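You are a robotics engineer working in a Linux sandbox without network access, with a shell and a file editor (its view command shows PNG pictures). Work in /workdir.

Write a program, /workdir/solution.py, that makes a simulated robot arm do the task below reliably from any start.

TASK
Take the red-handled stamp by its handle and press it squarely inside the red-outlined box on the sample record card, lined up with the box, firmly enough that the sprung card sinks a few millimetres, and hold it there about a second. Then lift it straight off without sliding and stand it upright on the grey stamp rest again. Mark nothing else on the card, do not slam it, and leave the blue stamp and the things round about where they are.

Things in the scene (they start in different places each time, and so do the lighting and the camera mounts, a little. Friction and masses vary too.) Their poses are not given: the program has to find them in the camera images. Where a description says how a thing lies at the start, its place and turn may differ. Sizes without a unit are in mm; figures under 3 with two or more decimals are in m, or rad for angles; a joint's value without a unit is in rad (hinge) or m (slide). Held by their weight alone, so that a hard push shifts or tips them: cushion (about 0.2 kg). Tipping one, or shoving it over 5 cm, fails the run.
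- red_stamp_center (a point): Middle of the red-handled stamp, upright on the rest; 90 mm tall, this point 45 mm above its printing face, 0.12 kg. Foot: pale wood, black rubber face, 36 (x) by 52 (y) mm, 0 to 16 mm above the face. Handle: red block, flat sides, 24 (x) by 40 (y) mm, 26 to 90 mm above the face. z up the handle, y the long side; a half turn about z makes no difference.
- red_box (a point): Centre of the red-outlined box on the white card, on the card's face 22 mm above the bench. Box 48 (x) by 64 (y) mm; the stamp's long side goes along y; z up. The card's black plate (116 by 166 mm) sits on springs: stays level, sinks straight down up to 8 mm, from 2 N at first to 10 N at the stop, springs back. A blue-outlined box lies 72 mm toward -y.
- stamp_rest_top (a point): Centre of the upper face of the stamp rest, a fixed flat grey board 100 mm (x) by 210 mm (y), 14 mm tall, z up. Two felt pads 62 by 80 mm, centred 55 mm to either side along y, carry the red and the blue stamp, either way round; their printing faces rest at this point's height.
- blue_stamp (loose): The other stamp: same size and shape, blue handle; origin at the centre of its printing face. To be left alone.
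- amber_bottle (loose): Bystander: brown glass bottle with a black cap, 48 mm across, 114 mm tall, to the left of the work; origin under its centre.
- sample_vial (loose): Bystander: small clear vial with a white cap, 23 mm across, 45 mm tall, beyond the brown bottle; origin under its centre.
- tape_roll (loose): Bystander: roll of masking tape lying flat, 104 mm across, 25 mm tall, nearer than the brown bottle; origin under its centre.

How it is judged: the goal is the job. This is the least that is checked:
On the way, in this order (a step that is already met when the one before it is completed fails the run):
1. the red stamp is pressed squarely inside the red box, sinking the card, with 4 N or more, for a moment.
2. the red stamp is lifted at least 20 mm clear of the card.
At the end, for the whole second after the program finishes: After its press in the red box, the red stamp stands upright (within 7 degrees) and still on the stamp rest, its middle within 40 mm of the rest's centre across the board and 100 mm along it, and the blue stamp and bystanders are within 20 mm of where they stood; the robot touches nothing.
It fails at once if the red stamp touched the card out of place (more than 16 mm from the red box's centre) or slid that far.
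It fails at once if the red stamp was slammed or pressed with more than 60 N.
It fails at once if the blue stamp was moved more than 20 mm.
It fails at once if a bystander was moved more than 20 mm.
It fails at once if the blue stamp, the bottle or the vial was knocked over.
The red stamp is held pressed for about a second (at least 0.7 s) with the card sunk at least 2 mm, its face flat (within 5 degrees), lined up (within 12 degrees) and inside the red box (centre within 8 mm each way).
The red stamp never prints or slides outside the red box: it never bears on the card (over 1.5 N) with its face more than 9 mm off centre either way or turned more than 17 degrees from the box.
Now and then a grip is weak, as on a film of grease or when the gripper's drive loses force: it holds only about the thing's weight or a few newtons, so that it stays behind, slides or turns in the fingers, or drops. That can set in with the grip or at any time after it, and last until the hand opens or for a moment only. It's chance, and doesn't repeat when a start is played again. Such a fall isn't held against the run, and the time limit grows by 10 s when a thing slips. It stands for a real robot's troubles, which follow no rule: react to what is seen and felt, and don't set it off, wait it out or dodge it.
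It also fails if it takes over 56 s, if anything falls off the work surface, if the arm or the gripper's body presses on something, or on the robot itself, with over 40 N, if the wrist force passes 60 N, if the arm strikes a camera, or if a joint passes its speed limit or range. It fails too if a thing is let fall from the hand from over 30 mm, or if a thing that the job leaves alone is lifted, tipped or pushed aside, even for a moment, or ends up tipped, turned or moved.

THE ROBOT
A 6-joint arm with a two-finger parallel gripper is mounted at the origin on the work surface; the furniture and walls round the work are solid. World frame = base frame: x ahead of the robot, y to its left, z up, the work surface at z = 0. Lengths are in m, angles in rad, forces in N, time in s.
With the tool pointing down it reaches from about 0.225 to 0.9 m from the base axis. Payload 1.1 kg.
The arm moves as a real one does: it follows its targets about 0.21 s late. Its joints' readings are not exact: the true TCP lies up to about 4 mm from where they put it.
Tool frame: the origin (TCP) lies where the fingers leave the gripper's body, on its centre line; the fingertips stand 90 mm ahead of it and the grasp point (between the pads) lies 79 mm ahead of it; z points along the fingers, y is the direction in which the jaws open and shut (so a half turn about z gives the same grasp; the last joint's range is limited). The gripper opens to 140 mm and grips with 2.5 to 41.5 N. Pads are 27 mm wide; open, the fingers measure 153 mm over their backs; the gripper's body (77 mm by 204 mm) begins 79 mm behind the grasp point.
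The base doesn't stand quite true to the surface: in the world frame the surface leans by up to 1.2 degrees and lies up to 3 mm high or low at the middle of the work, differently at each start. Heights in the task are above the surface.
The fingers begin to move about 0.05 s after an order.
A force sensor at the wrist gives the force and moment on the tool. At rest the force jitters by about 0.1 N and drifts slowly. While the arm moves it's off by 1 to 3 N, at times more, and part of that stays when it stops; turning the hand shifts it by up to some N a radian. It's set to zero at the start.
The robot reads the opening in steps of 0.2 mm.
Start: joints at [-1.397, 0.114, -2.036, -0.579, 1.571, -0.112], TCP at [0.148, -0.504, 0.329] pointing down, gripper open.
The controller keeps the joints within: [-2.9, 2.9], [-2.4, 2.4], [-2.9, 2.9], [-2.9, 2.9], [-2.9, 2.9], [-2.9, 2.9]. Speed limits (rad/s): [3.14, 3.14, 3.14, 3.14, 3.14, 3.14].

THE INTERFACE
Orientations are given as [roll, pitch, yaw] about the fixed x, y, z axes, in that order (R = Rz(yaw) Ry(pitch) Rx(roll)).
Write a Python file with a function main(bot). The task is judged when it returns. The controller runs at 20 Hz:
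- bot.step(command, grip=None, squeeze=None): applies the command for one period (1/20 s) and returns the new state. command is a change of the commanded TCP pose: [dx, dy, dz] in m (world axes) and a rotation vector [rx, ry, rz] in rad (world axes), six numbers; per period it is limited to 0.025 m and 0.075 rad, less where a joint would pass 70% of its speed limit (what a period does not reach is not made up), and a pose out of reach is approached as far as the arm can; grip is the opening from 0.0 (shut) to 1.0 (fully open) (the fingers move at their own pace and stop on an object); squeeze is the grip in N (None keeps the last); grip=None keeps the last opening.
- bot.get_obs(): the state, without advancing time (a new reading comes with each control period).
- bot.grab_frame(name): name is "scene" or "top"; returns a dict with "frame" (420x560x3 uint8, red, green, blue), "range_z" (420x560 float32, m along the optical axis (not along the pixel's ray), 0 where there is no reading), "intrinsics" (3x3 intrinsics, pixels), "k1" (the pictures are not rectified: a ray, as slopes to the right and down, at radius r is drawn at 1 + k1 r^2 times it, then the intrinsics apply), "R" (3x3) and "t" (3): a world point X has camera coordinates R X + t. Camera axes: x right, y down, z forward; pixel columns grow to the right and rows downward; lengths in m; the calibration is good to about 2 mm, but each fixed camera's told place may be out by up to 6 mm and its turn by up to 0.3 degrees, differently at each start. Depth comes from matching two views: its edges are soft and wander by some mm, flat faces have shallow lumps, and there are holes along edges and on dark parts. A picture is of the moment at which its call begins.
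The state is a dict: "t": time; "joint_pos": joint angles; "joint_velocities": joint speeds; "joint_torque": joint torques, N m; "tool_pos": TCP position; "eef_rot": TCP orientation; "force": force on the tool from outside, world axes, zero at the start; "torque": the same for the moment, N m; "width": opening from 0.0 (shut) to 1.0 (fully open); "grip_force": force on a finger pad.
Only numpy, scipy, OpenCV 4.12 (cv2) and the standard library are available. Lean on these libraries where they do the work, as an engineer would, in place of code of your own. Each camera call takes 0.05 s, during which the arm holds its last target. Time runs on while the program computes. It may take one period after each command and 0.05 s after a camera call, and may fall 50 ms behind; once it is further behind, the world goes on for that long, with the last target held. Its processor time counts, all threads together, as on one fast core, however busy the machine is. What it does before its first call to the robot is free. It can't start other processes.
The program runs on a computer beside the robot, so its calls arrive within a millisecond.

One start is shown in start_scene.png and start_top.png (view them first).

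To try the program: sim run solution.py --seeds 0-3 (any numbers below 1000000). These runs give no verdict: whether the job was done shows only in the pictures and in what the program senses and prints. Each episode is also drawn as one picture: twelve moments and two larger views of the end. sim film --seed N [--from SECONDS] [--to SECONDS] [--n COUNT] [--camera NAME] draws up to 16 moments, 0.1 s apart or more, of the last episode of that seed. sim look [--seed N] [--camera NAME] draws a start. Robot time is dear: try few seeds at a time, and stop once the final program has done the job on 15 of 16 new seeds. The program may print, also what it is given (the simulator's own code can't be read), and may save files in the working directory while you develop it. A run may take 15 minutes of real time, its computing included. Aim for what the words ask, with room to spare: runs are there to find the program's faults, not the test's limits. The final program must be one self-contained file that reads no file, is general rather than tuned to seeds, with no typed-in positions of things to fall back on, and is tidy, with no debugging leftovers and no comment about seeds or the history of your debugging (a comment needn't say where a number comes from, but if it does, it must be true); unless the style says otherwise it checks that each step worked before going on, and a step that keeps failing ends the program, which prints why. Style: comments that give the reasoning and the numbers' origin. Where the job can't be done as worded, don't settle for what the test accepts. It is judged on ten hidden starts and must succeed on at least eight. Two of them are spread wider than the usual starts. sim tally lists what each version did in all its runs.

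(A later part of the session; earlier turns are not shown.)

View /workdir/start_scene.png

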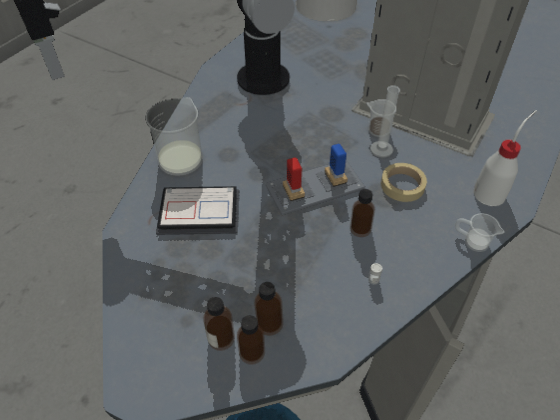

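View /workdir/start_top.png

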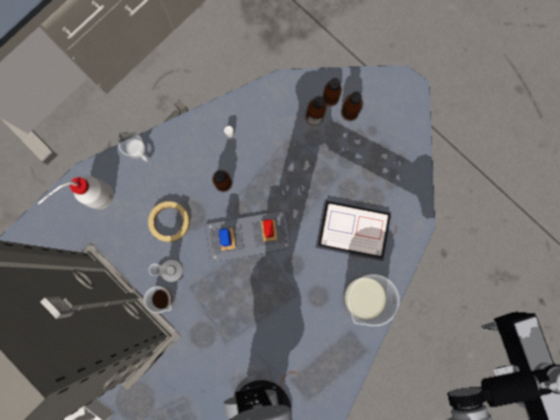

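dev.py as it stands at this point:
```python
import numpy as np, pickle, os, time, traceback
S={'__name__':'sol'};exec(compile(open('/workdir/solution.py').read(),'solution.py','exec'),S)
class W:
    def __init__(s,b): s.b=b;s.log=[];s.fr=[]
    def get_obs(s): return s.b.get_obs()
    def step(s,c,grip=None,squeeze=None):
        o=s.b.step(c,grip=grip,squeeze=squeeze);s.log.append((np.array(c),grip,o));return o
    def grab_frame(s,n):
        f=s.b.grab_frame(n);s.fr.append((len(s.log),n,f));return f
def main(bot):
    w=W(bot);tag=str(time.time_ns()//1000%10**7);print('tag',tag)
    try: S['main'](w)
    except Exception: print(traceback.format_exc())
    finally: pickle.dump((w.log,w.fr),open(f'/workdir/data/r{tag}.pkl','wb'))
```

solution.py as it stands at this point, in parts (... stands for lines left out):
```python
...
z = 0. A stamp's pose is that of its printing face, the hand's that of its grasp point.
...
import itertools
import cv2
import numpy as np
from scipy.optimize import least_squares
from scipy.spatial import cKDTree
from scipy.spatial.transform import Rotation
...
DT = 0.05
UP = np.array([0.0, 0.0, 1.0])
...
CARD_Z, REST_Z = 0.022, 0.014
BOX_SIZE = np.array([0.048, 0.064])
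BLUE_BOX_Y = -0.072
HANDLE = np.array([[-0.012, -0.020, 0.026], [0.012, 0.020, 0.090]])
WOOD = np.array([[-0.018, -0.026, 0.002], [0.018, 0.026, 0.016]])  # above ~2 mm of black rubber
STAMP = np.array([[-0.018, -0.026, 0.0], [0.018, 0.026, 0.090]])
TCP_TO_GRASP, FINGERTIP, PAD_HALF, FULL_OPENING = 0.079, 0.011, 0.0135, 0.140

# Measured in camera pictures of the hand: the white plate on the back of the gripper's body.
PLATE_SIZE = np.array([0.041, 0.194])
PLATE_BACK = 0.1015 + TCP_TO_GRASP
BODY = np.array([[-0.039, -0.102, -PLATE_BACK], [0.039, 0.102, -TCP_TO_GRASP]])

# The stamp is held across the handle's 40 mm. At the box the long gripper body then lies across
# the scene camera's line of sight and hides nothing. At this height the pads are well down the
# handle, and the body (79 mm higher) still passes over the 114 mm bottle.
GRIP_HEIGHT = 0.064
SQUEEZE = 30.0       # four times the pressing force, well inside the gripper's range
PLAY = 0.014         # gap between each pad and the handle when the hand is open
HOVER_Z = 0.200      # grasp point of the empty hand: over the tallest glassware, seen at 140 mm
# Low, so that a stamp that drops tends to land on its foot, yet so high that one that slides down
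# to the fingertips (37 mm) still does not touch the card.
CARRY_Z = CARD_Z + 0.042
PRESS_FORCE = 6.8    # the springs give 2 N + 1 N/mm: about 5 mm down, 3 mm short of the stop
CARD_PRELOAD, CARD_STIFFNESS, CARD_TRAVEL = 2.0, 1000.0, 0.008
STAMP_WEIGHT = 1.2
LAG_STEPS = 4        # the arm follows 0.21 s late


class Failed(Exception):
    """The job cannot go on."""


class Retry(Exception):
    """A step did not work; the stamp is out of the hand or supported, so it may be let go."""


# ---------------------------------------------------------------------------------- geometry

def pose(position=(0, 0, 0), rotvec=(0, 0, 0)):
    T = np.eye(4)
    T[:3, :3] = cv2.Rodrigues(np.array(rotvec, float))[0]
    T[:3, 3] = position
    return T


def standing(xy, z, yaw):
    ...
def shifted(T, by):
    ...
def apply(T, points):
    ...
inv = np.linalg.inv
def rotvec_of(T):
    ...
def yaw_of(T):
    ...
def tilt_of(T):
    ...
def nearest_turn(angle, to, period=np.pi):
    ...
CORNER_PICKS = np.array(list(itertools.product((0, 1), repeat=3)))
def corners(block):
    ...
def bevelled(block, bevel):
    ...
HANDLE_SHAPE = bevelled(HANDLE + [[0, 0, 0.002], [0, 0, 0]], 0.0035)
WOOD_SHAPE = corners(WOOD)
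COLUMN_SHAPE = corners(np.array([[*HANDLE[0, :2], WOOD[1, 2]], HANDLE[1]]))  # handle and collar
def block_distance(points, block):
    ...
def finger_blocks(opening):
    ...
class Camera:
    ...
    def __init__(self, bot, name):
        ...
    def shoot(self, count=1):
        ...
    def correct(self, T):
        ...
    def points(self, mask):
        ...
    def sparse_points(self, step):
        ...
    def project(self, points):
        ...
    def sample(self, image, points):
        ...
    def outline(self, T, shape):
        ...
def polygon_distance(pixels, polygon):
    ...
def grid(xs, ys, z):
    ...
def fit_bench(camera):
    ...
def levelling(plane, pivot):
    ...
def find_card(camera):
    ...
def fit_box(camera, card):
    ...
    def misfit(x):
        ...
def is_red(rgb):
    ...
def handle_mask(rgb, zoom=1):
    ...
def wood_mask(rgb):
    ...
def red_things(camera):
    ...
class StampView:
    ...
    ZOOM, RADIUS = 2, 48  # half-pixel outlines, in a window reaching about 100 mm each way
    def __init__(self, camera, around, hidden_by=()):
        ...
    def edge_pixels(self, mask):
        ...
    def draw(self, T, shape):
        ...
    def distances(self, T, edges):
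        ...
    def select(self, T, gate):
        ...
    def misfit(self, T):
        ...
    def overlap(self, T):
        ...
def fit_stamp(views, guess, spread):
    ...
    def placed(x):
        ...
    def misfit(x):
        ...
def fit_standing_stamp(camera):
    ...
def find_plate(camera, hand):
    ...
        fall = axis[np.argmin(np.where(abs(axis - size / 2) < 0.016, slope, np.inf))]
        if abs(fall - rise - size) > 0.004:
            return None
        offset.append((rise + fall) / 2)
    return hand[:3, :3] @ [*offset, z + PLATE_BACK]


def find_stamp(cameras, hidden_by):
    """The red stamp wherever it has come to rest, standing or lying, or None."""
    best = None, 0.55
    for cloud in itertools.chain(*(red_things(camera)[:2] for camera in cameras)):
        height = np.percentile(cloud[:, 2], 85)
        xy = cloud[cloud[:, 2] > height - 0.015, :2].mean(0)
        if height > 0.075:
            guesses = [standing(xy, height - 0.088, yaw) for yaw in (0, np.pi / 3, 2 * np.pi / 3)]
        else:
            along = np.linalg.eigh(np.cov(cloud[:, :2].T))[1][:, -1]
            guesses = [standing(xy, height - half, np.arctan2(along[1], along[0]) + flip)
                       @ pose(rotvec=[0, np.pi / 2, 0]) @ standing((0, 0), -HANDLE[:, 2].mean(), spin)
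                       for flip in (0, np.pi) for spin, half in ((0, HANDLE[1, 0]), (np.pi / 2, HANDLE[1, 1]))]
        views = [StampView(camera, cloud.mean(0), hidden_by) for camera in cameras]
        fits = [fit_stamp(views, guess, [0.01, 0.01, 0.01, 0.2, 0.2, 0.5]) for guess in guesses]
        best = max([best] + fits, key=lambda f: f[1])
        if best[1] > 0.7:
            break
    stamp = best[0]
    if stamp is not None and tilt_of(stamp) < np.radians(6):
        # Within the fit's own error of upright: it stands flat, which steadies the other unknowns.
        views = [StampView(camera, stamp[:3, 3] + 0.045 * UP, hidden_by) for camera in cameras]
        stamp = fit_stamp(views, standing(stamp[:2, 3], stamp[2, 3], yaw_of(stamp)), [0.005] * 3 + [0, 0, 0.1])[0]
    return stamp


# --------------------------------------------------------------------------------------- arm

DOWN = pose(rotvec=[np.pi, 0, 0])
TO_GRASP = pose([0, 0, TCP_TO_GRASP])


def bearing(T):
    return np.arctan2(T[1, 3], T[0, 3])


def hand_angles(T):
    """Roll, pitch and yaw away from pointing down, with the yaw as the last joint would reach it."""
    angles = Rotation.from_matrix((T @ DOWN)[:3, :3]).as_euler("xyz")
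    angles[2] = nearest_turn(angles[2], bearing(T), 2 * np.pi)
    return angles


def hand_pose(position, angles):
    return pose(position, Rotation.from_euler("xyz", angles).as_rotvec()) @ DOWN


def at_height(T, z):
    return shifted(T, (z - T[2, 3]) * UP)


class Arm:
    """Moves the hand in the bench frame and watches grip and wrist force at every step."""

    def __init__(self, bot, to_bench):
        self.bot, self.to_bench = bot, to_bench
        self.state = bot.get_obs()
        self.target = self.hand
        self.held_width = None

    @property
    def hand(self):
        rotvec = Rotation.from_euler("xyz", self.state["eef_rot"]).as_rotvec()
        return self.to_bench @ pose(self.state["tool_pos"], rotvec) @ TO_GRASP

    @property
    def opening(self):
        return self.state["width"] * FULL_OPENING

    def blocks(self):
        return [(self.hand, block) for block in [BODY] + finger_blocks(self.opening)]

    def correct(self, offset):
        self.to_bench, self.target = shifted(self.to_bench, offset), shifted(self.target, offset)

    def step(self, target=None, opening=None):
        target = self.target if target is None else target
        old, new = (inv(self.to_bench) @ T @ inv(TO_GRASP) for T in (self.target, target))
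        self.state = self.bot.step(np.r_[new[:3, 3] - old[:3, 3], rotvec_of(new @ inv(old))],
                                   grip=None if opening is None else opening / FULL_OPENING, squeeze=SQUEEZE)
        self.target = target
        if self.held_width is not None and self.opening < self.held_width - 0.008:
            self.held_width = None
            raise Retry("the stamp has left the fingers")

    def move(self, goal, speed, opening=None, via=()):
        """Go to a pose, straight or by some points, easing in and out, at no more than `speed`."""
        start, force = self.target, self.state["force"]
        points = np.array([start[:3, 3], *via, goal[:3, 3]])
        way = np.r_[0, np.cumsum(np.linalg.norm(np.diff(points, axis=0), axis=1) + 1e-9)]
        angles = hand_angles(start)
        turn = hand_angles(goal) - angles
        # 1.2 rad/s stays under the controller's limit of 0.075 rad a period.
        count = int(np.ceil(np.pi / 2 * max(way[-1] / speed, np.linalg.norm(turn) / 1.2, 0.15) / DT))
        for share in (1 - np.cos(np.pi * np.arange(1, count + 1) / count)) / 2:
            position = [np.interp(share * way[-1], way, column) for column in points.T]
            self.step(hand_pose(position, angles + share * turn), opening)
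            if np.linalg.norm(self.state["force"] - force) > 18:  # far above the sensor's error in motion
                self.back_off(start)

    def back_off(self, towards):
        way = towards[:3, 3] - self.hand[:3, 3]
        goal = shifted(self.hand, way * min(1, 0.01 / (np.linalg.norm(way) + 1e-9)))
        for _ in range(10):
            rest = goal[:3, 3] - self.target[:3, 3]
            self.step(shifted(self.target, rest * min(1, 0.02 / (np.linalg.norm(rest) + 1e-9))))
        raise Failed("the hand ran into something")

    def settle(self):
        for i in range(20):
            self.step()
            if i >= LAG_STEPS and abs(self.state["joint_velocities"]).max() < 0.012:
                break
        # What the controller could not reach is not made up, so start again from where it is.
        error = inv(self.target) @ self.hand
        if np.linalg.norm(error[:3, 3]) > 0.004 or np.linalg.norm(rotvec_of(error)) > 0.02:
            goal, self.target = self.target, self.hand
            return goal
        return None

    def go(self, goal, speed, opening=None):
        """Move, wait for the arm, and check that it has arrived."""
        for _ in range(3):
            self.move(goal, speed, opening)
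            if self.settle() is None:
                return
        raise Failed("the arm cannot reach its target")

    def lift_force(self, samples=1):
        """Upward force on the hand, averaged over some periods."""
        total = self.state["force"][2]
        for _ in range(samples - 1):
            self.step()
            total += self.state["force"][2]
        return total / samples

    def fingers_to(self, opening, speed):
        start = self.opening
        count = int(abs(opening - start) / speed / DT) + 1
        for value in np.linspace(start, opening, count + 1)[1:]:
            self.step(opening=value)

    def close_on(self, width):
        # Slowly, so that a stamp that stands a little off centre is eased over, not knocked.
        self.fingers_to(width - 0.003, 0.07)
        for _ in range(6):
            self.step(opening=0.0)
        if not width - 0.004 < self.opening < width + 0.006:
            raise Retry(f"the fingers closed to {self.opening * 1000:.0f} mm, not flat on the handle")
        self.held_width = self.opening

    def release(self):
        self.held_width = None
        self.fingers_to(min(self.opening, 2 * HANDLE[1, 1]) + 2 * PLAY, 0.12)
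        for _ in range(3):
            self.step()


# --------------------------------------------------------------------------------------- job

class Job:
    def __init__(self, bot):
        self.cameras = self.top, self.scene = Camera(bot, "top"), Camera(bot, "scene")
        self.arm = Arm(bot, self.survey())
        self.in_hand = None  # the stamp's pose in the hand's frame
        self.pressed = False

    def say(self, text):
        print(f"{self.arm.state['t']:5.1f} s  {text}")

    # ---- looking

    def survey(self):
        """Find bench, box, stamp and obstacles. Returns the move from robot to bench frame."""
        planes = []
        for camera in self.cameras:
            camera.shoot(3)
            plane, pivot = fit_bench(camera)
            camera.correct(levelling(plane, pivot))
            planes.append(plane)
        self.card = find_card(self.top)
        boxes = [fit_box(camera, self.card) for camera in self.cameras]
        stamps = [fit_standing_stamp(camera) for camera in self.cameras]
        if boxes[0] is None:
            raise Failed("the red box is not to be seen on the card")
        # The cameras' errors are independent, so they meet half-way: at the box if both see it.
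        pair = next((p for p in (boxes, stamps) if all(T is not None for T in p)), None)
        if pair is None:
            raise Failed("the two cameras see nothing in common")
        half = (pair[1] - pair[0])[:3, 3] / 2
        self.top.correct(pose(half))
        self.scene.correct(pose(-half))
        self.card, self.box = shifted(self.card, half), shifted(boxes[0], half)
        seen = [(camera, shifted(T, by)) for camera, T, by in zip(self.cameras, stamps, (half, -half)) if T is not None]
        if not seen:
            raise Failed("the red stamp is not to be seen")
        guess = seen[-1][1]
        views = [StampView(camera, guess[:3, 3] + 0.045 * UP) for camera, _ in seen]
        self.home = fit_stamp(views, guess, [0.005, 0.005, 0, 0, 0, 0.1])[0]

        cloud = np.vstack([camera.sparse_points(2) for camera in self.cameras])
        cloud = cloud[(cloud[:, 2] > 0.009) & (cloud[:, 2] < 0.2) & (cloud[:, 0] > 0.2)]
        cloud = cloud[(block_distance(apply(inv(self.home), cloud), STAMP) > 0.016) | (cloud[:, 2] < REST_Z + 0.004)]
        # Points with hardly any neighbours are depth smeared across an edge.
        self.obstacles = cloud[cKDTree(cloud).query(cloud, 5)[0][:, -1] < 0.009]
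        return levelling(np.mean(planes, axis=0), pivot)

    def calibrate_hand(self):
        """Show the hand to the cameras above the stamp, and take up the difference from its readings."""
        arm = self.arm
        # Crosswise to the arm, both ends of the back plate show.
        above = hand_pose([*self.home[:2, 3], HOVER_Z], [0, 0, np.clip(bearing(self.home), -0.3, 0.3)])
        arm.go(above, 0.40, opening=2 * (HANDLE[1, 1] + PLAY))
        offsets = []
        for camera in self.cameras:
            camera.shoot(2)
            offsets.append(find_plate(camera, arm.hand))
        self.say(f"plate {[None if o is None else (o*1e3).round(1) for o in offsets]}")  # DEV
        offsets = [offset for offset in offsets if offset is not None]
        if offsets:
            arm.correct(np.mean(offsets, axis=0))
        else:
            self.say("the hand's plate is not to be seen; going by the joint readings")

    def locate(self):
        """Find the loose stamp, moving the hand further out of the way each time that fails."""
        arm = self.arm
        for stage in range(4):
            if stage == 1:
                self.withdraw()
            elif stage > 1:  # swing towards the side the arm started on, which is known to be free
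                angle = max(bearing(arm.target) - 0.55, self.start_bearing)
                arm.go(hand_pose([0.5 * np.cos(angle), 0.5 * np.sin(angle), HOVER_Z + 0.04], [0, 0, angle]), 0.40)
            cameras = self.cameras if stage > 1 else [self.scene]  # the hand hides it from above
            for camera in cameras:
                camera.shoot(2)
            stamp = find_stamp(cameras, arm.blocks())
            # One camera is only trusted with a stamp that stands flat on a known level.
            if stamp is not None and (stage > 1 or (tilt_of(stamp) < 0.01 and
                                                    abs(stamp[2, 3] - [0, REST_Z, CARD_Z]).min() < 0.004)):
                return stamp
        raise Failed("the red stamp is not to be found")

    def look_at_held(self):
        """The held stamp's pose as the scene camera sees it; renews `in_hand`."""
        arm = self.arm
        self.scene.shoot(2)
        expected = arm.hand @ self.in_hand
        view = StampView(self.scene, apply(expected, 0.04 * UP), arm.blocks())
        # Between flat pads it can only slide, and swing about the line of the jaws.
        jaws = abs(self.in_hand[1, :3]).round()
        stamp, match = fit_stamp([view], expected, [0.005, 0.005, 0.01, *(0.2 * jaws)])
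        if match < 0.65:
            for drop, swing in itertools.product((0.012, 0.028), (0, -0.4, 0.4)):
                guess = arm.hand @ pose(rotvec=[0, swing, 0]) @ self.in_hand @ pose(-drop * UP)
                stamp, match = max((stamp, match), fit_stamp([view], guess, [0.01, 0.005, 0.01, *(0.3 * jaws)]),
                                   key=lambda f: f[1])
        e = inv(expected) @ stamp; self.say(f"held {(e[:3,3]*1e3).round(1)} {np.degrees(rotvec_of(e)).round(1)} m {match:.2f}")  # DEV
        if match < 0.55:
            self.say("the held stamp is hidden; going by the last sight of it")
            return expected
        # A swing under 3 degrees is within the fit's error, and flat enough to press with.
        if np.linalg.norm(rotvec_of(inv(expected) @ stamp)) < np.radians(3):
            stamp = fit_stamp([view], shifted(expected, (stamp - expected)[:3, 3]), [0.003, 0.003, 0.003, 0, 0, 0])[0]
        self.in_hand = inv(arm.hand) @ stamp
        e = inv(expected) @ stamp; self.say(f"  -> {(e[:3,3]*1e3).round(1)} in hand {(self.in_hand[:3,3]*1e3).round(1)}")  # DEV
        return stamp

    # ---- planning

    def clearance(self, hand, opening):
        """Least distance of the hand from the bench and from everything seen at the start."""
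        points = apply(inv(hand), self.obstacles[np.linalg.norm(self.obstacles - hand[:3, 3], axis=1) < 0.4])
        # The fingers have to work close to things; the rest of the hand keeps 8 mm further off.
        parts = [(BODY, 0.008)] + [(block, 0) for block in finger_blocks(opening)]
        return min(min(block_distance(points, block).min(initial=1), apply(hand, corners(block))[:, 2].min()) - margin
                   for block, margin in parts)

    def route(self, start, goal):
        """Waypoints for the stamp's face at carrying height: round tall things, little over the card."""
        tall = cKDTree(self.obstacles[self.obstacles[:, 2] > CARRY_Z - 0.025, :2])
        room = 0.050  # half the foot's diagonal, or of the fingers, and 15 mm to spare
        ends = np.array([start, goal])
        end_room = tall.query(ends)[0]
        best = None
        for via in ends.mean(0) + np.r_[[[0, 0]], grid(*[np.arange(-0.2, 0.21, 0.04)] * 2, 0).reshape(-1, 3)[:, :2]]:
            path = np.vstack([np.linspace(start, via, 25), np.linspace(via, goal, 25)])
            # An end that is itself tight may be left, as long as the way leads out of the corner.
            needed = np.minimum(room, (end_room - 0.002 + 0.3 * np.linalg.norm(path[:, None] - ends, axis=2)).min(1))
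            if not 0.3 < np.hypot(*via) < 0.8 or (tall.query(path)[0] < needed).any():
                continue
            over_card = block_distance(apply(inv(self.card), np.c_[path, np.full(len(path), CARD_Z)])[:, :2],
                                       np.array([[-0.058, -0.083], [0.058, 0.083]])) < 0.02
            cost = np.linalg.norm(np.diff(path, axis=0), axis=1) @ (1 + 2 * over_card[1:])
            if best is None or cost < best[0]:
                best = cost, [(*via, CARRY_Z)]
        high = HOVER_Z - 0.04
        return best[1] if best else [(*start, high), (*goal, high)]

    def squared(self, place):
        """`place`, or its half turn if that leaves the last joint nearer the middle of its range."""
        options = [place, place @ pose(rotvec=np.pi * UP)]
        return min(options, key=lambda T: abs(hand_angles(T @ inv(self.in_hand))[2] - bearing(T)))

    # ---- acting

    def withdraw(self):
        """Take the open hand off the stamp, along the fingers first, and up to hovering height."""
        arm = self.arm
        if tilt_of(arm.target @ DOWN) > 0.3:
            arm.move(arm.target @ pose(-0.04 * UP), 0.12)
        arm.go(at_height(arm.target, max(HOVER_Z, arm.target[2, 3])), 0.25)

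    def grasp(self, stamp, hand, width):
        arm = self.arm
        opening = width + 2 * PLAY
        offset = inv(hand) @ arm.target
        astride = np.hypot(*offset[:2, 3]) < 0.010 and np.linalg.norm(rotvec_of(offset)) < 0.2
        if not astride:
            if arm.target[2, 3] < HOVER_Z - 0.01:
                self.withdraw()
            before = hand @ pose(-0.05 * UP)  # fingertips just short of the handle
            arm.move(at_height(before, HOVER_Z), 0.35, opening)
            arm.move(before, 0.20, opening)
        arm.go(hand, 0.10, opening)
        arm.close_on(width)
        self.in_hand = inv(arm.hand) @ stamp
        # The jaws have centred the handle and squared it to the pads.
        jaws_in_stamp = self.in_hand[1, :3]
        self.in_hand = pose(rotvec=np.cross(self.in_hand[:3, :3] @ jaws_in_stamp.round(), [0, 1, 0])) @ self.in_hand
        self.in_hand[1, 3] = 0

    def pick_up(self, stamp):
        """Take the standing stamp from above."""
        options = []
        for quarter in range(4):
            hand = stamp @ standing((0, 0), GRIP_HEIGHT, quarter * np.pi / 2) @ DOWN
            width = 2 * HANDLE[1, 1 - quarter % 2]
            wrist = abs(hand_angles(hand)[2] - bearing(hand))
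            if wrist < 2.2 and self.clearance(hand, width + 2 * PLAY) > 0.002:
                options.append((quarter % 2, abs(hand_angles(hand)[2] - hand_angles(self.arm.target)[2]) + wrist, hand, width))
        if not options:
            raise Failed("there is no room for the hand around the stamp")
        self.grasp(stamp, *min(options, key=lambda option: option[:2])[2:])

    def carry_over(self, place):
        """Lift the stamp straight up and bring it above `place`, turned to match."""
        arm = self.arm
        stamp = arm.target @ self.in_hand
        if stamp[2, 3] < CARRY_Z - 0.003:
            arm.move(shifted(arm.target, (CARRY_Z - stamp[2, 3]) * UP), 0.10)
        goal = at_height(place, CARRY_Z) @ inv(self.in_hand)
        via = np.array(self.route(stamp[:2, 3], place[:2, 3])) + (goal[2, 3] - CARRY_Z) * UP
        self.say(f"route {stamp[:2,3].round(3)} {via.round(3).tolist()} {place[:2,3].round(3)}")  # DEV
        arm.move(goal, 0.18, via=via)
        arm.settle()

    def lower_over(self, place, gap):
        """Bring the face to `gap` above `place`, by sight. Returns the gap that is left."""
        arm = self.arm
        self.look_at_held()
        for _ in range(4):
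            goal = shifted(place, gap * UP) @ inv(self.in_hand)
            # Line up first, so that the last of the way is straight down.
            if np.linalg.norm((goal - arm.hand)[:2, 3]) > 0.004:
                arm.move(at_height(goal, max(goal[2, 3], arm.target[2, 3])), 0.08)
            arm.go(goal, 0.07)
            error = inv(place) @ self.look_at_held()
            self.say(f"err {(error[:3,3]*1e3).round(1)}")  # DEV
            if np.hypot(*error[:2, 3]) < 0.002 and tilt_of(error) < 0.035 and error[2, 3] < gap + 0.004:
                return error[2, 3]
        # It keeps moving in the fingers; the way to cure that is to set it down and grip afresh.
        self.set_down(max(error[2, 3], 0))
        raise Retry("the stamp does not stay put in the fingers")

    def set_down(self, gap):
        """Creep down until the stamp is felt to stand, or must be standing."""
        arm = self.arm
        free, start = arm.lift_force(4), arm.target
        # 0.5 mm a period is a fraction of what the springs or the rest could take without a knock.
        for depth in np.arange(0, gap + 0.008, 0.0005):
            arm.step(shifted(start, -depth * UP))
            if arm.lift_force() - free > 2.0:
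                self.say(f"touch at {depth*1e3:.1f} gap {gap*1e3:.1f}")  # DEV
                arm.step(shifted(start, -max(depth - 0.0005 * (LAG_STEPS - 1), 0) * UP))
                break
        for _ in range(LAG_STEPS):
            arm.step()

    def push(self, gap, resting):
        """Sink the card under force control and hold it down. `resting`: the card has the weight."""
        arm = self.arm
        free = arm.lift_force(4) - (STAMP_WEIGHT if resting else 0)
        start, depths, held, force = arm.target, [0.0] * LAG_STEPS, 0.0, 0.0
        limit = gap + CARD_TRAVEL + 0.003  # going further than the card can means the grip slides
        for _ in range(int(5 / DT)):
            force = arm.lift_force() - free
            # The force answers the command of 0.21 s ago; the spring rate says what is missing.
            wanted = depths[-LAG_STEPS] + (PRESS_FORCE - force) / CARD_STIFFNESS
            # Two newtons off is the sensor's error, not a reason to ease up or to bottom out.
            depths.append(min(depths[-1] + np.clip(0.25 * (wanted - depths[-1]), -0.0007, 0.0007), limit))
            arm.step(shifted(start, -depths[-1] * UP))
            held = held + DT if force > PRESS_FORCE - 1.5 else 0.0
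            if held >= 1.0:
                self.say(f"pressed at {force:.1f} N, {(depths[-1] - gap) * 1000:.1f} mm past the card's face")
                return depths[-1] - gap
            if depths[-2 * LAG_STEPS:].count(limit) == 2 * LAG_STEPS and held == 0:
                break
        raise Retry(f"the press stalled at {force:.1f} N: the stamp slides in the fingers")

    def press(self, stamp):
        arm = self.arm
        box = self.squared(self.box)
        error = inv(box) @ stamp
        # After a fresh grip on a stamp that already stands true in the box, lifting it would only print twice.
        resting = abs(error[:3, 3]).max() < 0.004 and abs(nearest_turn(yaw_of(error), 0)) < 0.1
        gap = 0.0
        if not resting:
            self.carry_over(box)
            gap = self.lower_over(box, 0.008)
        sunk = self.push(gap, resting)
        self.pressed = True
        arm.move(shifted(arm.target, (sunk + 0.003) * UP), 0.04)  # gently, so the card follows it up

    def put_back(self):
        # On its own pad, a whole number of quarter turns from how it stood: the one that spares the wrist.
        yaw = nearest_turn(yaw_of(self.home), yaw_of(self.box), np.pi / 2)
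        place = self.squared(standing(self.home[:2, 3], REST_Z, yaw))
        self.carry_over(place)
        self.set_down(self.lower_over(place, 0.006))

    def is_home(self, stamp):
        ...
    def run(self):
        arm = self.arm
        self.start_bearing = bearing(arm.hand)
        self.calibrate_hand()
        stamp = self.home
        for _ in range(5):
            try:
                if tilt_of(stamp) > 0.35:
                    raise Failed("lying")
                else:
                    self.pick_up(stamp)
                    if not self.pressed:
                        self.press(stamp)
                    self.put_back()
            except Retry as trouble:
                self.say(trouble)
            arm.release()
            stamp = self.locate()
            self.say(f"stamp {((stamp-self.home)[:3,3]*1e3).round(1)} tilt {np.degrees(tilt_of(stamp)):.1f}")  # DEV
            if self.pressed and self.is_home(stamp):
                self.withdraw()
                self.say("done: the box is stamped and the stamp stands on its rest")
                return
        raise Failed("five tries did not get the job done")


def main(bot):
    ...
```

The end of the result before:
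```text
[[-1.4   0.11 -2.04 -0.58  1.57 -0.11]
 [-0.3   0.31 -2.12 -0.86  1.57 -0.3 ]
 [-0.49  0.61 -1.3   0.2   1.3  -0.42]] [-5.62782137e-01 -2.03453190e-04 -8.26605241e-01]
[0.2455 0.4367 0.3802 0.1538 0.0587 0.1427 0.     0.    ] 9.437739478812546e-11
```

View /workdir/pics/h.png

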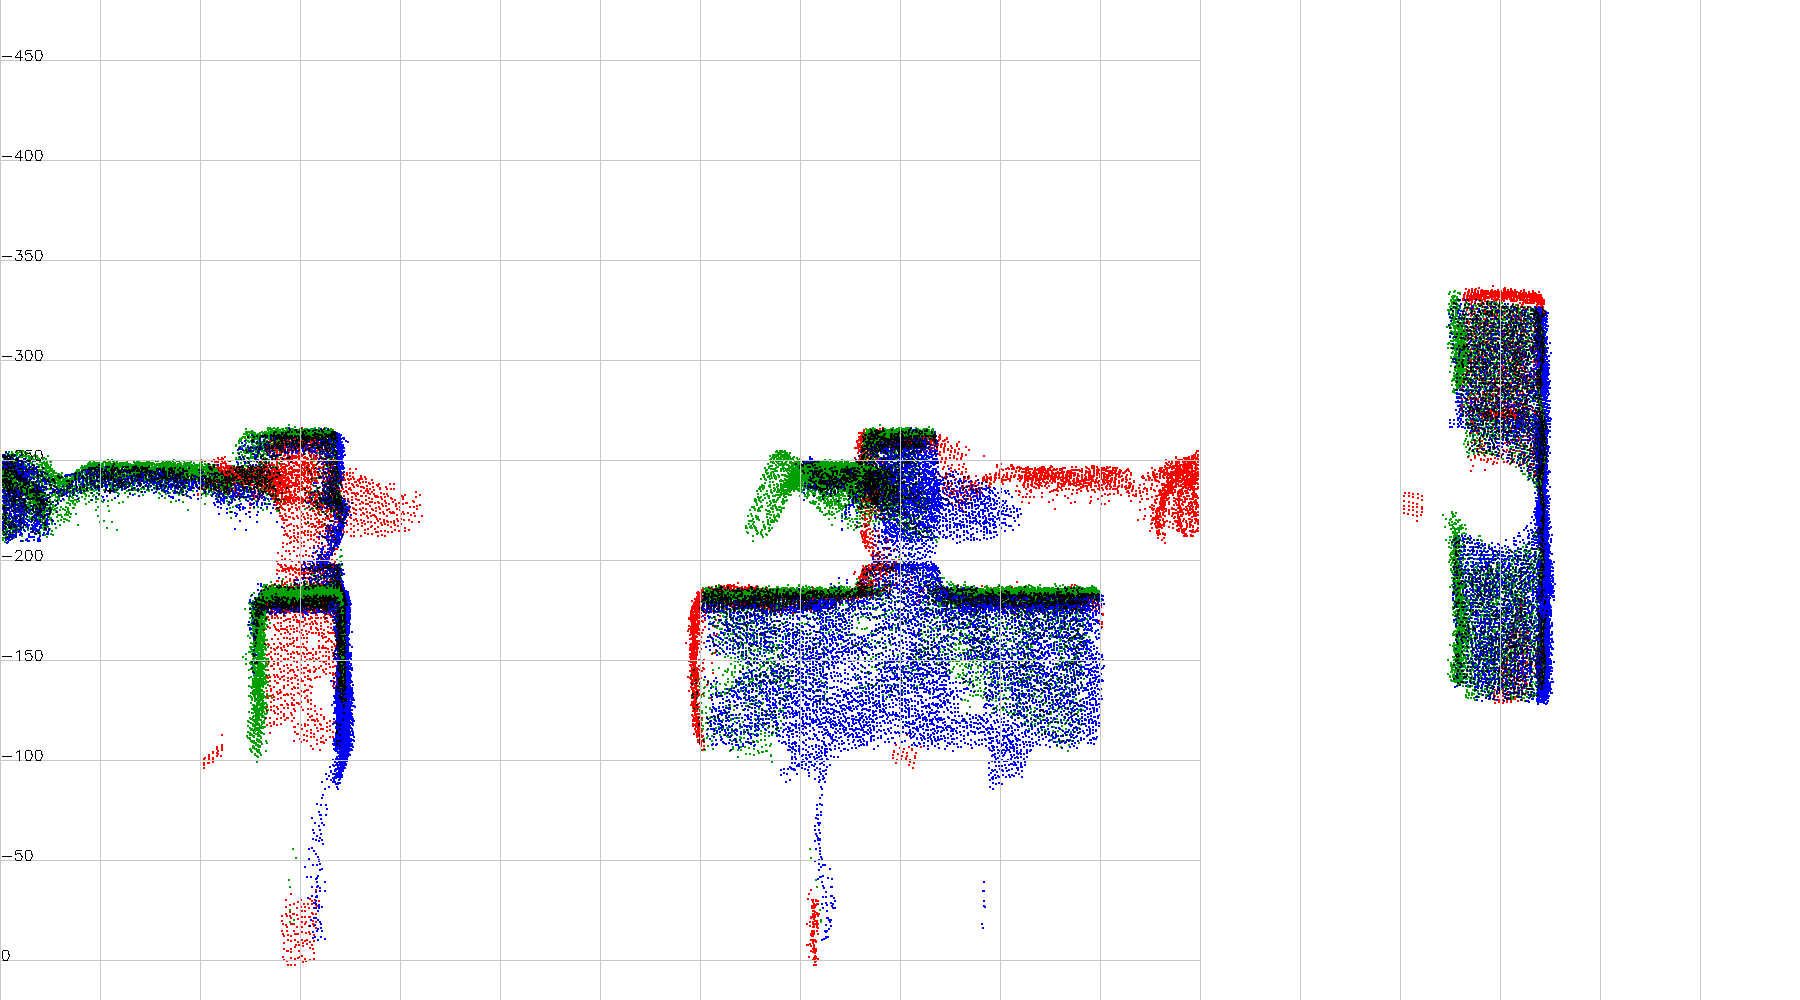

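```bash
cd /workdir; python3 - <<'E'
s=open('solution.py').read()
def rep(a,b):
    global s
    assert s.count(a)==1,(s.count(a),a);s=s.replace(a,b)
def between(a,b,new):
    global s
    i=s.index(a);j=s.index(b,i);s=s[:i]+new+s[j:]
between("# Measured in camera pictures of the hand","# The stamp is held",'''# Measured in camera pictures of the hand: the white plate on the back of the gripper's body, the
# body itself, the lug on one side that makes up its 77 mm, and the wrist behind it.
PLATE_SIZE = np.array([0.041, 0.194])
PLATE_BACK = 0.1015 + TCP_TO_GRASP
BODY_BLOCKS = [np.array([[-0.024, -0.102, -PLATE_BACK], [0.024, 0.102, -TCP_TO_GRASP]]),
               np.array([[-0.053, -0.020, -0.130], [0.0, 0.020, -TCP_TO_GRASP]]),
               np.array([[-0.030, -0.030, -0.270], [0.030, 0.030, -PLATE_BACK]])]

# Link lengths, fitted to logged joint angles and TCP poses.
SHOULDER_Z, UPPER_ARM, FOREARM, WRIST_LINK, WRIST_ASIDE, WRIST_TO_TCP = 0.2455, 0.4367, 0.3802, 0.1538, 0.0587, 0.1427

''')
rep("SQUEEZE = 30.0       # four times the pressing force, well inside the gripper's range","SQUEEZE = 22.0       # ample for the press, yet the handle would slide before a jam reached 60 N")
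rep("PRESS_FORCE = 6.8    # the springs give 2 N + 1 N/mm: about 5 mm down, 3 mm short of the stop\nCARD_PRELOAD, CARD_STIFFNESS, CARD_TRAVEL = 2.0, 1000.0, 0.008","PRESS_FORCE = 7.0    # the springs give 2 N + 1 N/mm: 5 mm down, 3 mm short of the stop\nCARD_STIFFNESS, CARD_TRAVEL = 1000.0, 0.008")
rep('''so it may be let go."""
''','''so it may be let go."""


class Bumped(Failed):
    """The hand met something on its way, and has backed off."""
''')
rep("def find_stamp(cameras, hidden_by):","def find_stamp(cameras, hidden_by, least_match):")
rep('''lying, or None."""
    best = None, 0.55''','''lying, or None."""
    best = None, least_match''')
between("def hand_angles(T)","class Arm:",'''def hand_angles(T):
    """Pitch, roll and yaw away from pointing down, with the yaw as the last joint would reach it."""
    angles = Rotation.from_matrix((T @ DOWN)[:3, :3]).as_euler("yxz")
    angles[2] = nearest_turn(angles[2], bearing(T), 2 * np.pi)
    return angles


def hand_pose(position, angles):
    return pose(position, Rotation.from_euler("yxz", angles).as_rotvec()) @ DOWN


def lean_of(hand):
    return np.pi - tilt_of(hand)


def at_height(T, z):
    return shifted(T, (z - T[2, 3]) * UP)


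class Path:
    """From one hand pose to another, straight or by some points, turning evenly on the way."""

    def __init__(self, start, goal, via=()):
        self.points = np.array([start[:3, 3], *via, goal[:3, 3]])
        self.way = np.r_[0, np.cumsum(np.linalg.norm(np.diff(self.points, axis=0), axis=1) + 1e-9)]
        self.angles = hand_angles(start)
        self.turn = hand_angles(goal) - self.angles

    def at(self, share):
        position = [np.interp(share * self.way[-1], self.way, column) for column in self.points.T]
        return hand_pose(position, self.angles + share * self.turn)


def arm_points(hand):
    """Points along wrist and forearm for a hand pose, or None if the arm cannot take it with ease."""
    x, z = hand[:3, 0], hand[:3, 2]
    wrist = hand[:3, 3] - (TCP_TO_GRASP + WRIST_TO_TCP) * z
    radius = np.hypot(*wrist[:2])
    if radius < 0.25:
        return None
    base = np.arctan2(wrist[1], wrist[0]) - np.arcsin(WRIST_ASIDE / radius)
    side = np.array([-np.sin(base), np.cos(base), 0])
    link = np.cross(z, side)
    if np.linalg.norm(link) < 0.5:  # within 30 degrees of the wrist's singularity
        return None
    link /= np.linalg.norm(link)
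    joint4 = wrist - WRIST_LINK * link
    span = joint4 - WRIST_ASIDE * side - SHOULDER_Z * UP
    reach = np.linalg.norm(span)
    last_joint = np.arctan2(-z @ np.cross(x, link), x @ link)
    if not 0.2 < reach < UPPER_ARM + FOREARM - 0.03 or abs(last_joint) > 2.5 or span @ np.cross(side, UP) < 0.15:
        return None
    lift = np.arccos((UPPER_ARM ** 2 + reach ** 2 - FOREARM ** 2) / (2 * UPPER_ARM * reach))
    elbow = SHOULDER_Z * UP + apply(pose(rotvec=-lift * side), span) * UPPER_ARM / reach
    # The fourth joint's motor reaches across the forearm's end.
    motor = np.linspace(joint4, joint4 - 0.10 * side, 3)
    return np.vstack([np.linspace(wrist, joint4, 5), motor, np.linspace(motor[1], elbow, 8)])


''')
rep("[BODY] + finger_blocks(self.opening)","BODY_BLOCKS + finger_blocks(self.opening)")
between("    def move(self","    def lift_force",'''    def move(self, goal, speed, opening=None, via=(), touch=12.0):
        """Go to a pose, easing in and out, at no more than `speed`.

        A change of force by `touch` is a bump; the default is far above the sensor's error in motion.
        """
        path, force = Path(self.target, goal, via), self.state["force"]
        # 1.2 rad/s stays under the controller's limit of 0.075 rad a period.
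        count = int(np.ceil(np.pi / 2 * max(path.way[-1] / speed, np.linalg.norm(path.turn) / 1.2, 0.15) / DT))
        shares = (1 - np.cos(np.pi * np.minimum(np.arange(count + 1), count) / count)) / 2
        for i in range(1, count + 1):
            self.step(path.at(shares[i]), opening)
            if np.linalg.norm(self.state["force"] - force) > touch:
                # Retrace, twice as fast, to before where the late arm was when it touched.
                for share in shares[max(i - 3 * LAG_STEPS, 0):i][::-2]:
                    self.step(path.at(share))
                self.settle()
                raise Bumped("the hand ran into something")

    def settle(self):
        for i in range(20):
            self.step()
            if i >= LAG_STEPS and abs(self.state["joint_velocities"]).max() < 0.012:
                break

    def go(self, goal, speed, **options):
        """Move, wait for the arm, and check that it has arrived."""
        for _ in range(3):
            self.move(goal, speed, **options)
            self.settle()
            error = inv(goal) @ self.hand
            if np.linalg.norm(error[:3, 3]) < 0.004 and np.linalg.norm(rotvec_of(error)) < 0.02:
                return
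            # What the controller could not reach is not made up, so start again from where it is.
            self.target = self.hand
            options.pop("via", None)
        raise Failed("the arm cannot reach its target")

''')
rep("np.minimum(np.arange(count + 1), count)","np.arange(count + 1)")
rep('''        self.arm = Arm(bot, self.survey())
''','''        self.arm = Arm(bot, self.survey())
        self.start_bearing = bearing(self.arm.hand)
        self.map_obstacles()
''')
between("\n        cloud = np.vstack([camera.sparse_points(2)","    def calibrate_hand",'''        return levelling(np.mean(planes, axis=0), pivot)

    def map_obstacles(self):
        """Keep, as points, everything but the robot and the red stamp that stands on the bench."""
        cloud = np.vstack([camera.sparse_points(2) for camera in self.cameras])
        radius, angle = np.hypot(cloud[:, 0], cloud[:, 1]), np.arctan2(cloud[:, 1], cloud[:, 0])
        robot = (radius < 0.15) | ((angle < self.start_bearing + 0.6) & (cloud[:, 2] > 0.2))
        stamp = (block_distance(apply(inv(self.home), cloud), STAMP) < 0.016) & (cloud[:, 2] > REST_Z + 0.004)
        self.bench = cloud[(abs(cloud[:, 2]) < 0.005) & (radius < 0.9)]
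        cloud = cloud[(cloud[:, 2] > 0.009) & (cloud[:, 2] < 0.45) & (radius < 1.0) & ~robot & ~stamp]
        # Points with hardly any neighbours are depth smeared across an edge.
        self.obstacles = cloud[cKDTree(cloud).query(cloud, 4)[0][:, -1] < 0.009]
        self.obstacle_tree = cKDTree(self.obstacles)

''')
rep('"""Find bench, box, stamp and obstacles.','"""Find bench, box and stamp.')
rep("stamp = find_stamp(cameras, arm.blocks())","stamp = find_stamp(cameras, arm.blocks(), 0.55 if stage > 1 else 0.68)")
between("        stamp, match = fit_stamp([view], expected, [0.005","    # ---- planning",'''        stamp, match = fit_stamp([view], expected, [0.003, 0.003, 0.005, 0, 0, 0])
        guesses = [expected]
        if match < 0.75:
            guesses += [arm.hand @ pose(rotvec=[0, swing, 0]) @ self.in_hand @ pose(-drop * UP)
                        for drop, swing in itertools.product((-0.010, 0.012, 0.028), (0, -0.4, 0.4))]
        loose, loose_match = max((fit_stamp([view], guess, [0.01, 0.005, 0.01, *(0.2 * jaws)]) for guess in guesses),
                                 key=lambda fit: fit[1])
        e = inv(expected) @ loose; self.say(f"held {(e[:3,3]*1e3).round(1)} {np.degrees(rotvec_of(e)).round(1)} m {match:.2f} {loose_match:.2f}")  # DEV
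        if loose_match > max(match, 0.7):
            # A swing under 3.5 degrees is within the fit's error, and flat enough to press with.
            if np.linalg.norm(rotvec_of(inv(expected) @ loose)) > np.radians(3.5):
                stamp, match = loose, loose_match
            elif match < 0.75:
                stamp, match = fit_stamp([view], shifted(expected, (loose - expected)[:3, 3]), [0.003] * 3 + [0] * 3)
        if match < 0.65:
            self.say("the held stamp is hidden; going by the last sight of it")
            return expected
        self.in_hand = inv(arm.hand) @ stamp
        e = inv(expected) @ stamp; self.say(f"  -> {(e[:3,3]*1e3).round(1)} in hand {(self.in_hand[:3,3]*1e3).round(1)}")  # DEV
        return stamp

''')
between("    def clearance(","    def route(",'''    def fits(self, hand, opening):
        """Whether the arm can put the hand there, clear of the bench and of all that was seen."""
        links = arm_points(hand)
        # The links are some 40 mm in radius; 15 mm are to spare.
        if links is None or min(self.obstacle_tree.query(links, distance_upper_bound=0.06)[0].min(), links[:, 2].min()) < 0.055:
            return False
        points = apply(inv(hand), self.obstacles[self.obstacle_tree.query_ball_point(apply(hand, -0.11 * UP), 0.18)])
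        # The fingers have to work close to things; the rest of the hand keeps further off.
        parts = [(block, 0.010) for block in BODY_BLOCKS] + [(block, 0.003) for block in finger_blocks(opening)]
        return all(min(block_distance(points, block).min(initial=1), apply(hand, corners(block))[:, 2].min()) > margin
                   for block, margin in parts)

    def grasps(self, stamp, slant):
        """The ways (hand, width) to take the handle with the fingers at `slant` to the stamp's axis.

        Those across the handle's 40 mm come first, and of them those that spare the last joint.
        """
        options = []
        for quarter, side in itertools.product(range(4), (1, -1) if slant else (1,)):
            hand = stamp @ standing((0, 0), GRIP_HEIGHT, quarter * np.pi / 2) @ pose(rotvec=[0, side * slant, 0]) @ DOWN
            width = 2 * HANDLE[1, 1 - quarter % 2]
            if lean_of(hand) > (1.1 if slant else 0.6) or abs(hand[2, 1]) > 0.6:
                continue
            # A lying handle is lower than the pads are long, so they take it a little above its middle.
            for rise in (0, 0.004, 0.008, 0.012):
                raised = shifted(hand, rise * UP)
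                if all(self.fits(T, width + 2 * PLAY) for T in (raised, raised @ BACK_OFF)):
                    twist = hand_angles(raised)[2]
                    cost = 10 * (quarter % 2) + abs(twist - bearing(raised)) + 0.5 * abs(twist - hand_angles(self.arm.target)[2])
                    options.append((cost, raised, width))
                    break
        return [option[1:] for option in sorted(options, key=lambda option: option[0])]

    def plan_standing_up(self, stamp):
        """A slanting grasp on a fallen stamp, and a place where the hand can then stand it."""
        spots = grid(np.arange(0.35, 0.71, 0.05), np.arange(-0.4, 0.21, 0.05), 0).reshape(-1, 3)
        free = ((cKDTree(self.obstacles[:, :2]).query(spots[:, :2])[0] > 0.06)
                & (cKDTree(self.bench).query_ball_point(spots, 0.05, return_length=True) > 200))
        spots = sorted(spots[free], key=lambda spot: np.linalg.norm(spot - self.home[:3, 3]))
        # Half the quarter turn at each end leans the hand least. The rest is the place for an inked stamp.
        choices = [self.grasps(stamp, slant) for slant in np.radians([45, 60, 35, 75, 90])]
        for spot in [self.home[:3, 3]] + spots[:12]:
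            for hand, width in itertools.chain(*choices):
                raised = at_height(hand, TURNING_Z)
                places = [pose(spot, (yaw_of(self.home) + k * np.pi / 6) * UP) for k in range(12)]
                goals = [place @ inv(stamp) @ hand for place in places]
                for place, goal in sorted(zip(places, goals), key=lambda p: np.linalg.norm(Path(hand, p[1]).turn)):
                    path = Path(raised, at_height(goal, TURNING_Z))
                    poses = itertools.chain([goal, goal @ BACK_OFF, at_height(goal @ BACK_OFF, HOVER_Z)],
                                            map(path.at, np.linspace(0, 1, 9)))
                    if all(self.fits(T, width + 2 * PLAY) for T in poses):
                        return hand, width, place
        raise Failed("the stamp has fallen where the hand cannot stand it up")

''')
rep("tall = cKDTree(self.obstacles[self.obstacles[:, 2] > CARRY_Z - 0.025, :2])","tall = cKDTree(self.obstacles[self.obstacles[:, 2] > CARD_Z + 0.012, :2])")
rep("TO_GRASP = pose([0, 0, TCP_TO_GRASP])\n","TO_GRASP = pose([0, 0, TCP_TO_GRASP])\nBACK_OFF = pose([0, 0, -0.050])  # from a grasp, back until the fingertips are clear of the handle\n")
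rep("# Low, so that a stamp","TURNING_Z = 0.230    # grasp point while a fallen stamp is swung upright, 64 mm of it hanging below\n# Low, so that a stamp")
between("    def withdraw(","    def push(",'''    def withdraw(self):
        """Take the open hand off the stamp, along the fingers first, and up to hovering height."""
        arm = self.arm
        if lean_of(arm.target) > 0.2:
            arm.move(arm.target @ BACK_OFF, 0.15)
        arm.go(at_height(arm.target, max(HOVER_Z, arm.target[2, 3])), 0.25)

    def grasp(self, stamp, hand, width):
        arm = self.arm
        opening = width + 2 * PLAY
        offset = inv(hand) @ arm.target
        astride = np.hypot(*offset[:2, 3]) < 0.008 and np.linalg.norm(rotvec_of(offset)) < 0.2
        if not astride:
            if arm.target[2, 3] < HOVER_Z - 0.01:
                self.withdraw()
            arm.go(at_height(hand @ BACK_OFF, HOVER_Z), 0.35, opening=opening)
            arm.move(hand @ BACK_OFF, 0.20)
        if abs(arm.opening - opening) > 0.004:
            arm.fingers_to(opening, 0.12)
        try:
            arm.go(hand, 0.10, touch=8.0)
        except Bumped as bump:
            raise Retry(f"{bump} on the way to the handle") from None
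        arm.close_on(width)
        # The jaws have centred the handle and squared it to the pads.
        in_hand = inv(arm.hand) @ stamp
        self.in_hand = pose(rotvec=np.cross(in_hand[:3, :3] @ in_hand[1, :3].round(), [0, 1, 0])) @ in_hand
        self.in_hand[1, 3] = 0

    def stand_up(self, stamp):
        arm = self.arm
        hand, width, place = self.plan_standing_up(stamp)
        self.say(f"stand up: lean {np.degrees(lean_of(hand)):.0f} w {width} at {place[:3,3].round(3)} {np.degrees(hand_angles(hand)).round()}")  # DEV
        self.grasp(stamp, hand, width)
        goal = place @ inv(self.in_hand)
        arm.move(at_height(arm.target, TURNING_Z), 0.25)
        arm.go(at_height(goal, TURNING_Z), 0.25)
        arm.go(at_height(goal, goal[2, 3] + 0.030), 0.20)
        self.set_down(self.lower_over(place, 0.010, tolerance=0.005))

    def carry_over(self, place):
        """Lift the stamp straight up and bring it above `place`, turned to match."""
        arm = self.arm
        stamp = arm.target @ self.in_hand
        # Waiting at the top lets the fingers show whether the stamp has stayed behind.
        arm.go(shifted(arm.target, max(CARRY_Z - stamp[2, 3], 0) * UP), 0.10)
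        goal = at_height(place, CARRY_Z) @ inv(self.in_hand)
        via = np.array(self.route(stamp[:2, 3], place[:2, 3])) + (goal[2, 3] - CARRY_Z) * UP
        self.say(f"route {stamp[:2,3].round(3)} {via.round(3).tolist()} {place[:2,3].round(3)}")  # DEV
        arm.go(goal, 0.18, via=via)

    def lower_over(self, place, gap, tolerance):
        """Bring the face to `gap` above `place`, by sight. Returns the gap that is left."""
        arm = self.arm
        self.look_at_held()
        for slack in (1, 1, 1.5, 2):  # a third miss is the measurement's scatter rather than the arm
            goal = shifted(place, gap * UP) @ inv(self.in_hand)
            try:
                # Line up first, so that the last of the way is straight down.
                if np.linalg.norm((goal - arm.hand)[:2, 3]) > 0.004:
                    arm.move(at_height(goal, max(goal[2, 3], arm.target[2, 3])), 0.08)
                arm.go(goal, 0.05, touch=5.0)
            except Bumped:
                self.say("early touch: the stamp may have slid down in the fingers")
            error = inv(place) @ self.look_at_held()
            self.say(f"err {(error[:3,3]*1e3).round(1)}")  # DEV
            if np.hypot(*error[:2, 3]) < slack * tolerance and tilt_of(error) < 0.035 * slack and error[2, 3] < gap + 0.004:
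                return max(error[2, 3], 0)
        raise Failed("the stamp cannot be lined up")

    def set_down(self, gap):
        """Creep down until the stamp is felt to stand, or must be standing."""
        arm = self.arm
        free, start = arm.lift_force(4), arm.target
        # The arm is about 10 N/mm stiff, so at 0.4 mm a period its lag adds under 10 N.
        creep = 0.0004
        for depth in np.arange(0, gap + 0.008, creep):
            arm.step(shifted(start, -depth * UP))
            if arm.lift_force() - free > 2.0:
                self.say(f"touch at {depth*1e3:.1f} gap {gap*1e3:.1f}")  # DEV
                arm.step(shifted(start, -(depth - creep * LAG_STEPS) * UP))
                break
        for _ in range(LAG_STEPS):
            arm.step()

''')
rep("            # Two newtons off is the sensor's error, not a reason to ease up or to bottom out.\n","")
rep("if held >= 1.0:","if held >= 0.9:  # with sinking and rising, a good second below 2 mm")
rep("self.lower_over(box, 0.008)","self.lower_over(box, 0.008, tolerance=0.002)")
rep("self.lower_over(place, 0.006)","self.lower_over(place, 0.006, tolerance=0.004)")
rep("        self.start_bearing = bearing(arm.hand)\n        self.calibrate_hand()","        self.calibrate_hand()")
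rep('''                if tilt_of(stamp) > 0.35:
                    raise Failed("lying")
                else:
                    self.pick_up(stamp)
''','''                grasps = self.grasps(stamp, 0)
                if not grasps:
                    self.stand_up(stamp)
                else:
                    self.grasp(stamp, *grasps[0])
''')
rep("the stamp has fallen where the hand cannot stand it up","there is no room for the hand to take the stamp and stand it up")
open('solution.py','w').write(s)
E
sim run dev.py --seeds 0,2,3,4
```

```text
seed 0: ran (26.18 s, 0.18 s of it while the program computed)
  peaks (forces smoothed over 0.04 s; joint_speed as a share of its limit): {'wrist_N': 9.1, 'joint_speed': 0.36}
  printed:
    tag 1011588
      2.9 s  plate [array([-2. ,  2.4,  5.7]), array([-0. ,  2.9,  6.9])]
      8.8 s  route [ 0.488 -0.132] [[0.497, -0.326, 0.129]] [ 0.586 -0.361]
     11.7 s  held [ 0.6  0.4 -0.9] [-0.  -0.5  0. ] m 0.85 0.85
     11.7 s    -> [ 0.1  0.6 -0.7] in hand [-1.   0.6 65.5]
     13.1 s  held [ 0.3  0.2 -0.7] [ 0. -0. -0.] m 0.85 0.85
     13.1 s    -> [ 0.2  0.1 -0.6] in hand [-1.2  0.7 66.1]
     13.1 s  err [-0.4  0.7  8.6]
     15.5 s  pressed at 7.2 N, 7.4 mm past the card's face
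     17.0 s  route [ 0.586 -0.361] [[0.497, -0.287, 0.13]] [ 0.489 -0.133]
     19.6 s  held [-1.5 -2.3  1.7] [-0.   0.3 -0. ] m 0.84 0.84
     19.6 s    -> [-1.2 -2.3  1.4] in hand [-0.  -1.6 64.7]
     21.5 s  held [ 0.2 -0.3 -0.8] [-0.   0.4  0. ] m 0.85 0.85
     21.5 s    -> [ 0.5 -0.3 -0.8] in hand [-0.6 -2.  65.6]
     21.5 s  err [0.1 0.3 6.2]
     22.8 s  touch at 8.4 gap 6.2
     23.5 s  stamp [-0.3  0.1 -1.2] tilt 0.0
     24.9 s  done: the box is stamped and the stamp stands on its rest
seed 2: ran (29.32 s, 0.12 s of it while the program computed)
  peaks (forces smoothed over 0.04 s; joint_speed as a share of its limit): {'wrist_N': 6.48, 'joint_speed': 0.37}
  printed:
    tag 1007028
      3.7 s  plate [array([1. , 3.5, 4.3]), array([1.5, 2.3, 3.5])]
      9.8 s  route [0.636 0.002] [[0.525, -0.045, 0.129]] [ 0.495 -0.331]
     13.6 s  held [-2.1  0.9 -2.5] [-0.   1.3 -0. ] m 0.85 0.87
     13.6 s    -> [-0.7  1.4 -2.3] in hand [-0.6 -1.4 67.5]
     15.0 s  held [ 0.   0.2 -0.2] [-0.  -0.2 -0. ] m 0.84 0.84
     15.0 s    -> [-0.2  0.2 -0.2] in hand [-0.8 -1.6 67.7]
     15.0 s  err [ 0.4 -0.3  9.3]
     17.4 s  pressed at 7.1 N, 7.1 mm past the card's face
     18.9 s  route [ 0.495 -0.331] [[0.525, -0.045, 0.132]] [0.636 0.002]
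     22.7 s  held [-0.5  0.1  2.3] [-0.  -0.9  0. ] m 0.84 0.83
     22.7 s    -> [-1.5  0.1  2.1] in hand [-2.3 -1.7 65.6]
     24.6 s  held [-0.1 -0.2 -0.4] [-0.  0. -0.] m 0.86 0.86
     24.6 s    -> [-0.1 -0.2 -0.3] in hand [-2.4 -1.5 65.9]
     24.6 s  err [ 0.6 -0.7  7.1]
     26.0 s  touch at 9.2 gap 7.1
     26.7 s  stamp [ 0.8 -0.6 -0.3] tilt 0.0
     28.0 s  done: the box is stamped and the stamp stands on its rest
seed 3: ran (26.95 s, 0.15 s of it while the program computed)
  peaks (forces smoothed over 0.04 s; joint_speed as a share of its limit): {'wrist_N': 7.49, 'joint_speed': 0.37}
  printed:
    tag 1001710
      2.5 s  plate [array([-1. ,  0.1,  0.6]), array([ 2.3, -1. ,  1.9])]
      8.8 s  route [ 0.52  -0.326] [[0.661, -0.243, 0.128]] [ 0.562 -0.08 ]
     12.2 s  held [ 1.8  1.6 -0.1] [ 0.   1.3 -0. ] m 0.85 0.83
     12.2 s    -> [ 3.   1.6 -0.4] in hand [-3.3  1.6 64.6]
     13.7 s  held [-1.2 -0.6  0.5] [-0.   1.1  0. ] m 0.87 0.86
     13.7 s    -> [-0.1 -0.7  0.1] in hand [-3.2  0.9 64.5]
     13.7 s  err [-0.2 -0.5  8.6]
     15.9 s  pressed at 7.1 N, 4.9 mm past the card's face
     17.3 s  route [ 0.562 -0.079] [[0.661, -0.243, 0.128]] [ 0.52  -0.326]
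     20.6 s  held [-1.3  0.8  1.3] [ 0. -0. -0.] m 0.87 0.88
     20.6 s    -> [-1.3  0.7  1.1] in hand [-1.9  1.6 63.4]
     22.4 s  held [ 0.1  0.3 -0.9] [-0.   0.2 -0. ] m 0.87 0.87
     22.4 s    -> [ 0.2  0.3 -0.8] in hand [-2.1  1.9 64.2]
     22.4 s  err [0.1 0.7 5.7]
     23.6 s  touch at 7.2 gap 5.7
     24.3 s  stamp [-0.4 -0.5 -0.6] tilt 0.0
     25.6 s  done: the box is stamped and the stamp stands on its rest
seed 4: ran (27.71 s, 0.16 s of it while the program computed)
  peaks (forces smoothed over 0.04 s; joint_speed as a share of its limit): {'wrist_N': 8.55, 'joint_speed': 0.37}
  printed:
    tag 1003895
      3.4 s  plate [array([-4.8,  0.1,  1.7]), array([-5.5,  1.1,  3. ])]
      9.6 s  route [ 0.537 -0.013] [[0.619, -0.121, 0.128]] [ 0.541 -0.308]
     12.9 s  held [-0.7 -0.9  1. ] [ 0.  -0.5 -0. ] m 0.84 0.83
     12.9 s    -> [-1.1 -1.   0.9] in hand [-1.1  1.  63.5]
     14.4 s  held [-0.9 -0.3 -0.8] [-0.   0.8  0. ] m 0.83 0.84
     14.4 s    -> [-0.1 -0.2 -0.5] in hand [-1.3  1.2 64. ]
     14.4 s  err [-0.  -0.7  8.1]
     16.7 s  pressed at 7.1 N, 6.0 mm past the card's face
     18.1 s  route [ 0.541 -0.308] [[0.619, -0.081, 0.128]] [ 0.537 -0.013]
     21.4 s  held [-2.5  0.8 -0.2] [-0.   0.8  0. ] m 0.85 0.87
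     21.4 s    -> [-1.6  0.9  0. ] in hand [-2.9  0.3 64. ]
     23.1 s  held [-0.9  0.4 -0.8] [-0.   0.5  0. ] m 0.85 0.86
     23.1 s    -> [-0.4  0.1 -0.7] in hand [-3.3  0.2 64.7]
     23.1 s  err [-0.2  0.   5.8]
     24.4 s  touch at 7.6 gap 5.8
     25.0 s  stamp [-0.9  0.3 -1. ] tilt 0.0
     26.4 s  done: the box is stamped and the stamp stands on its rest
seed 0 drawn, picture: /workdir/pics/film_17_0.png
seed 2 drawn, picture: /workdir/pics/film_17_2.png
seed 3 drawn, picture: /workdir/pics/film_17_3.png
seed 4 drawn, picture: /workdir/pics/film_17_4.png
4 run
```

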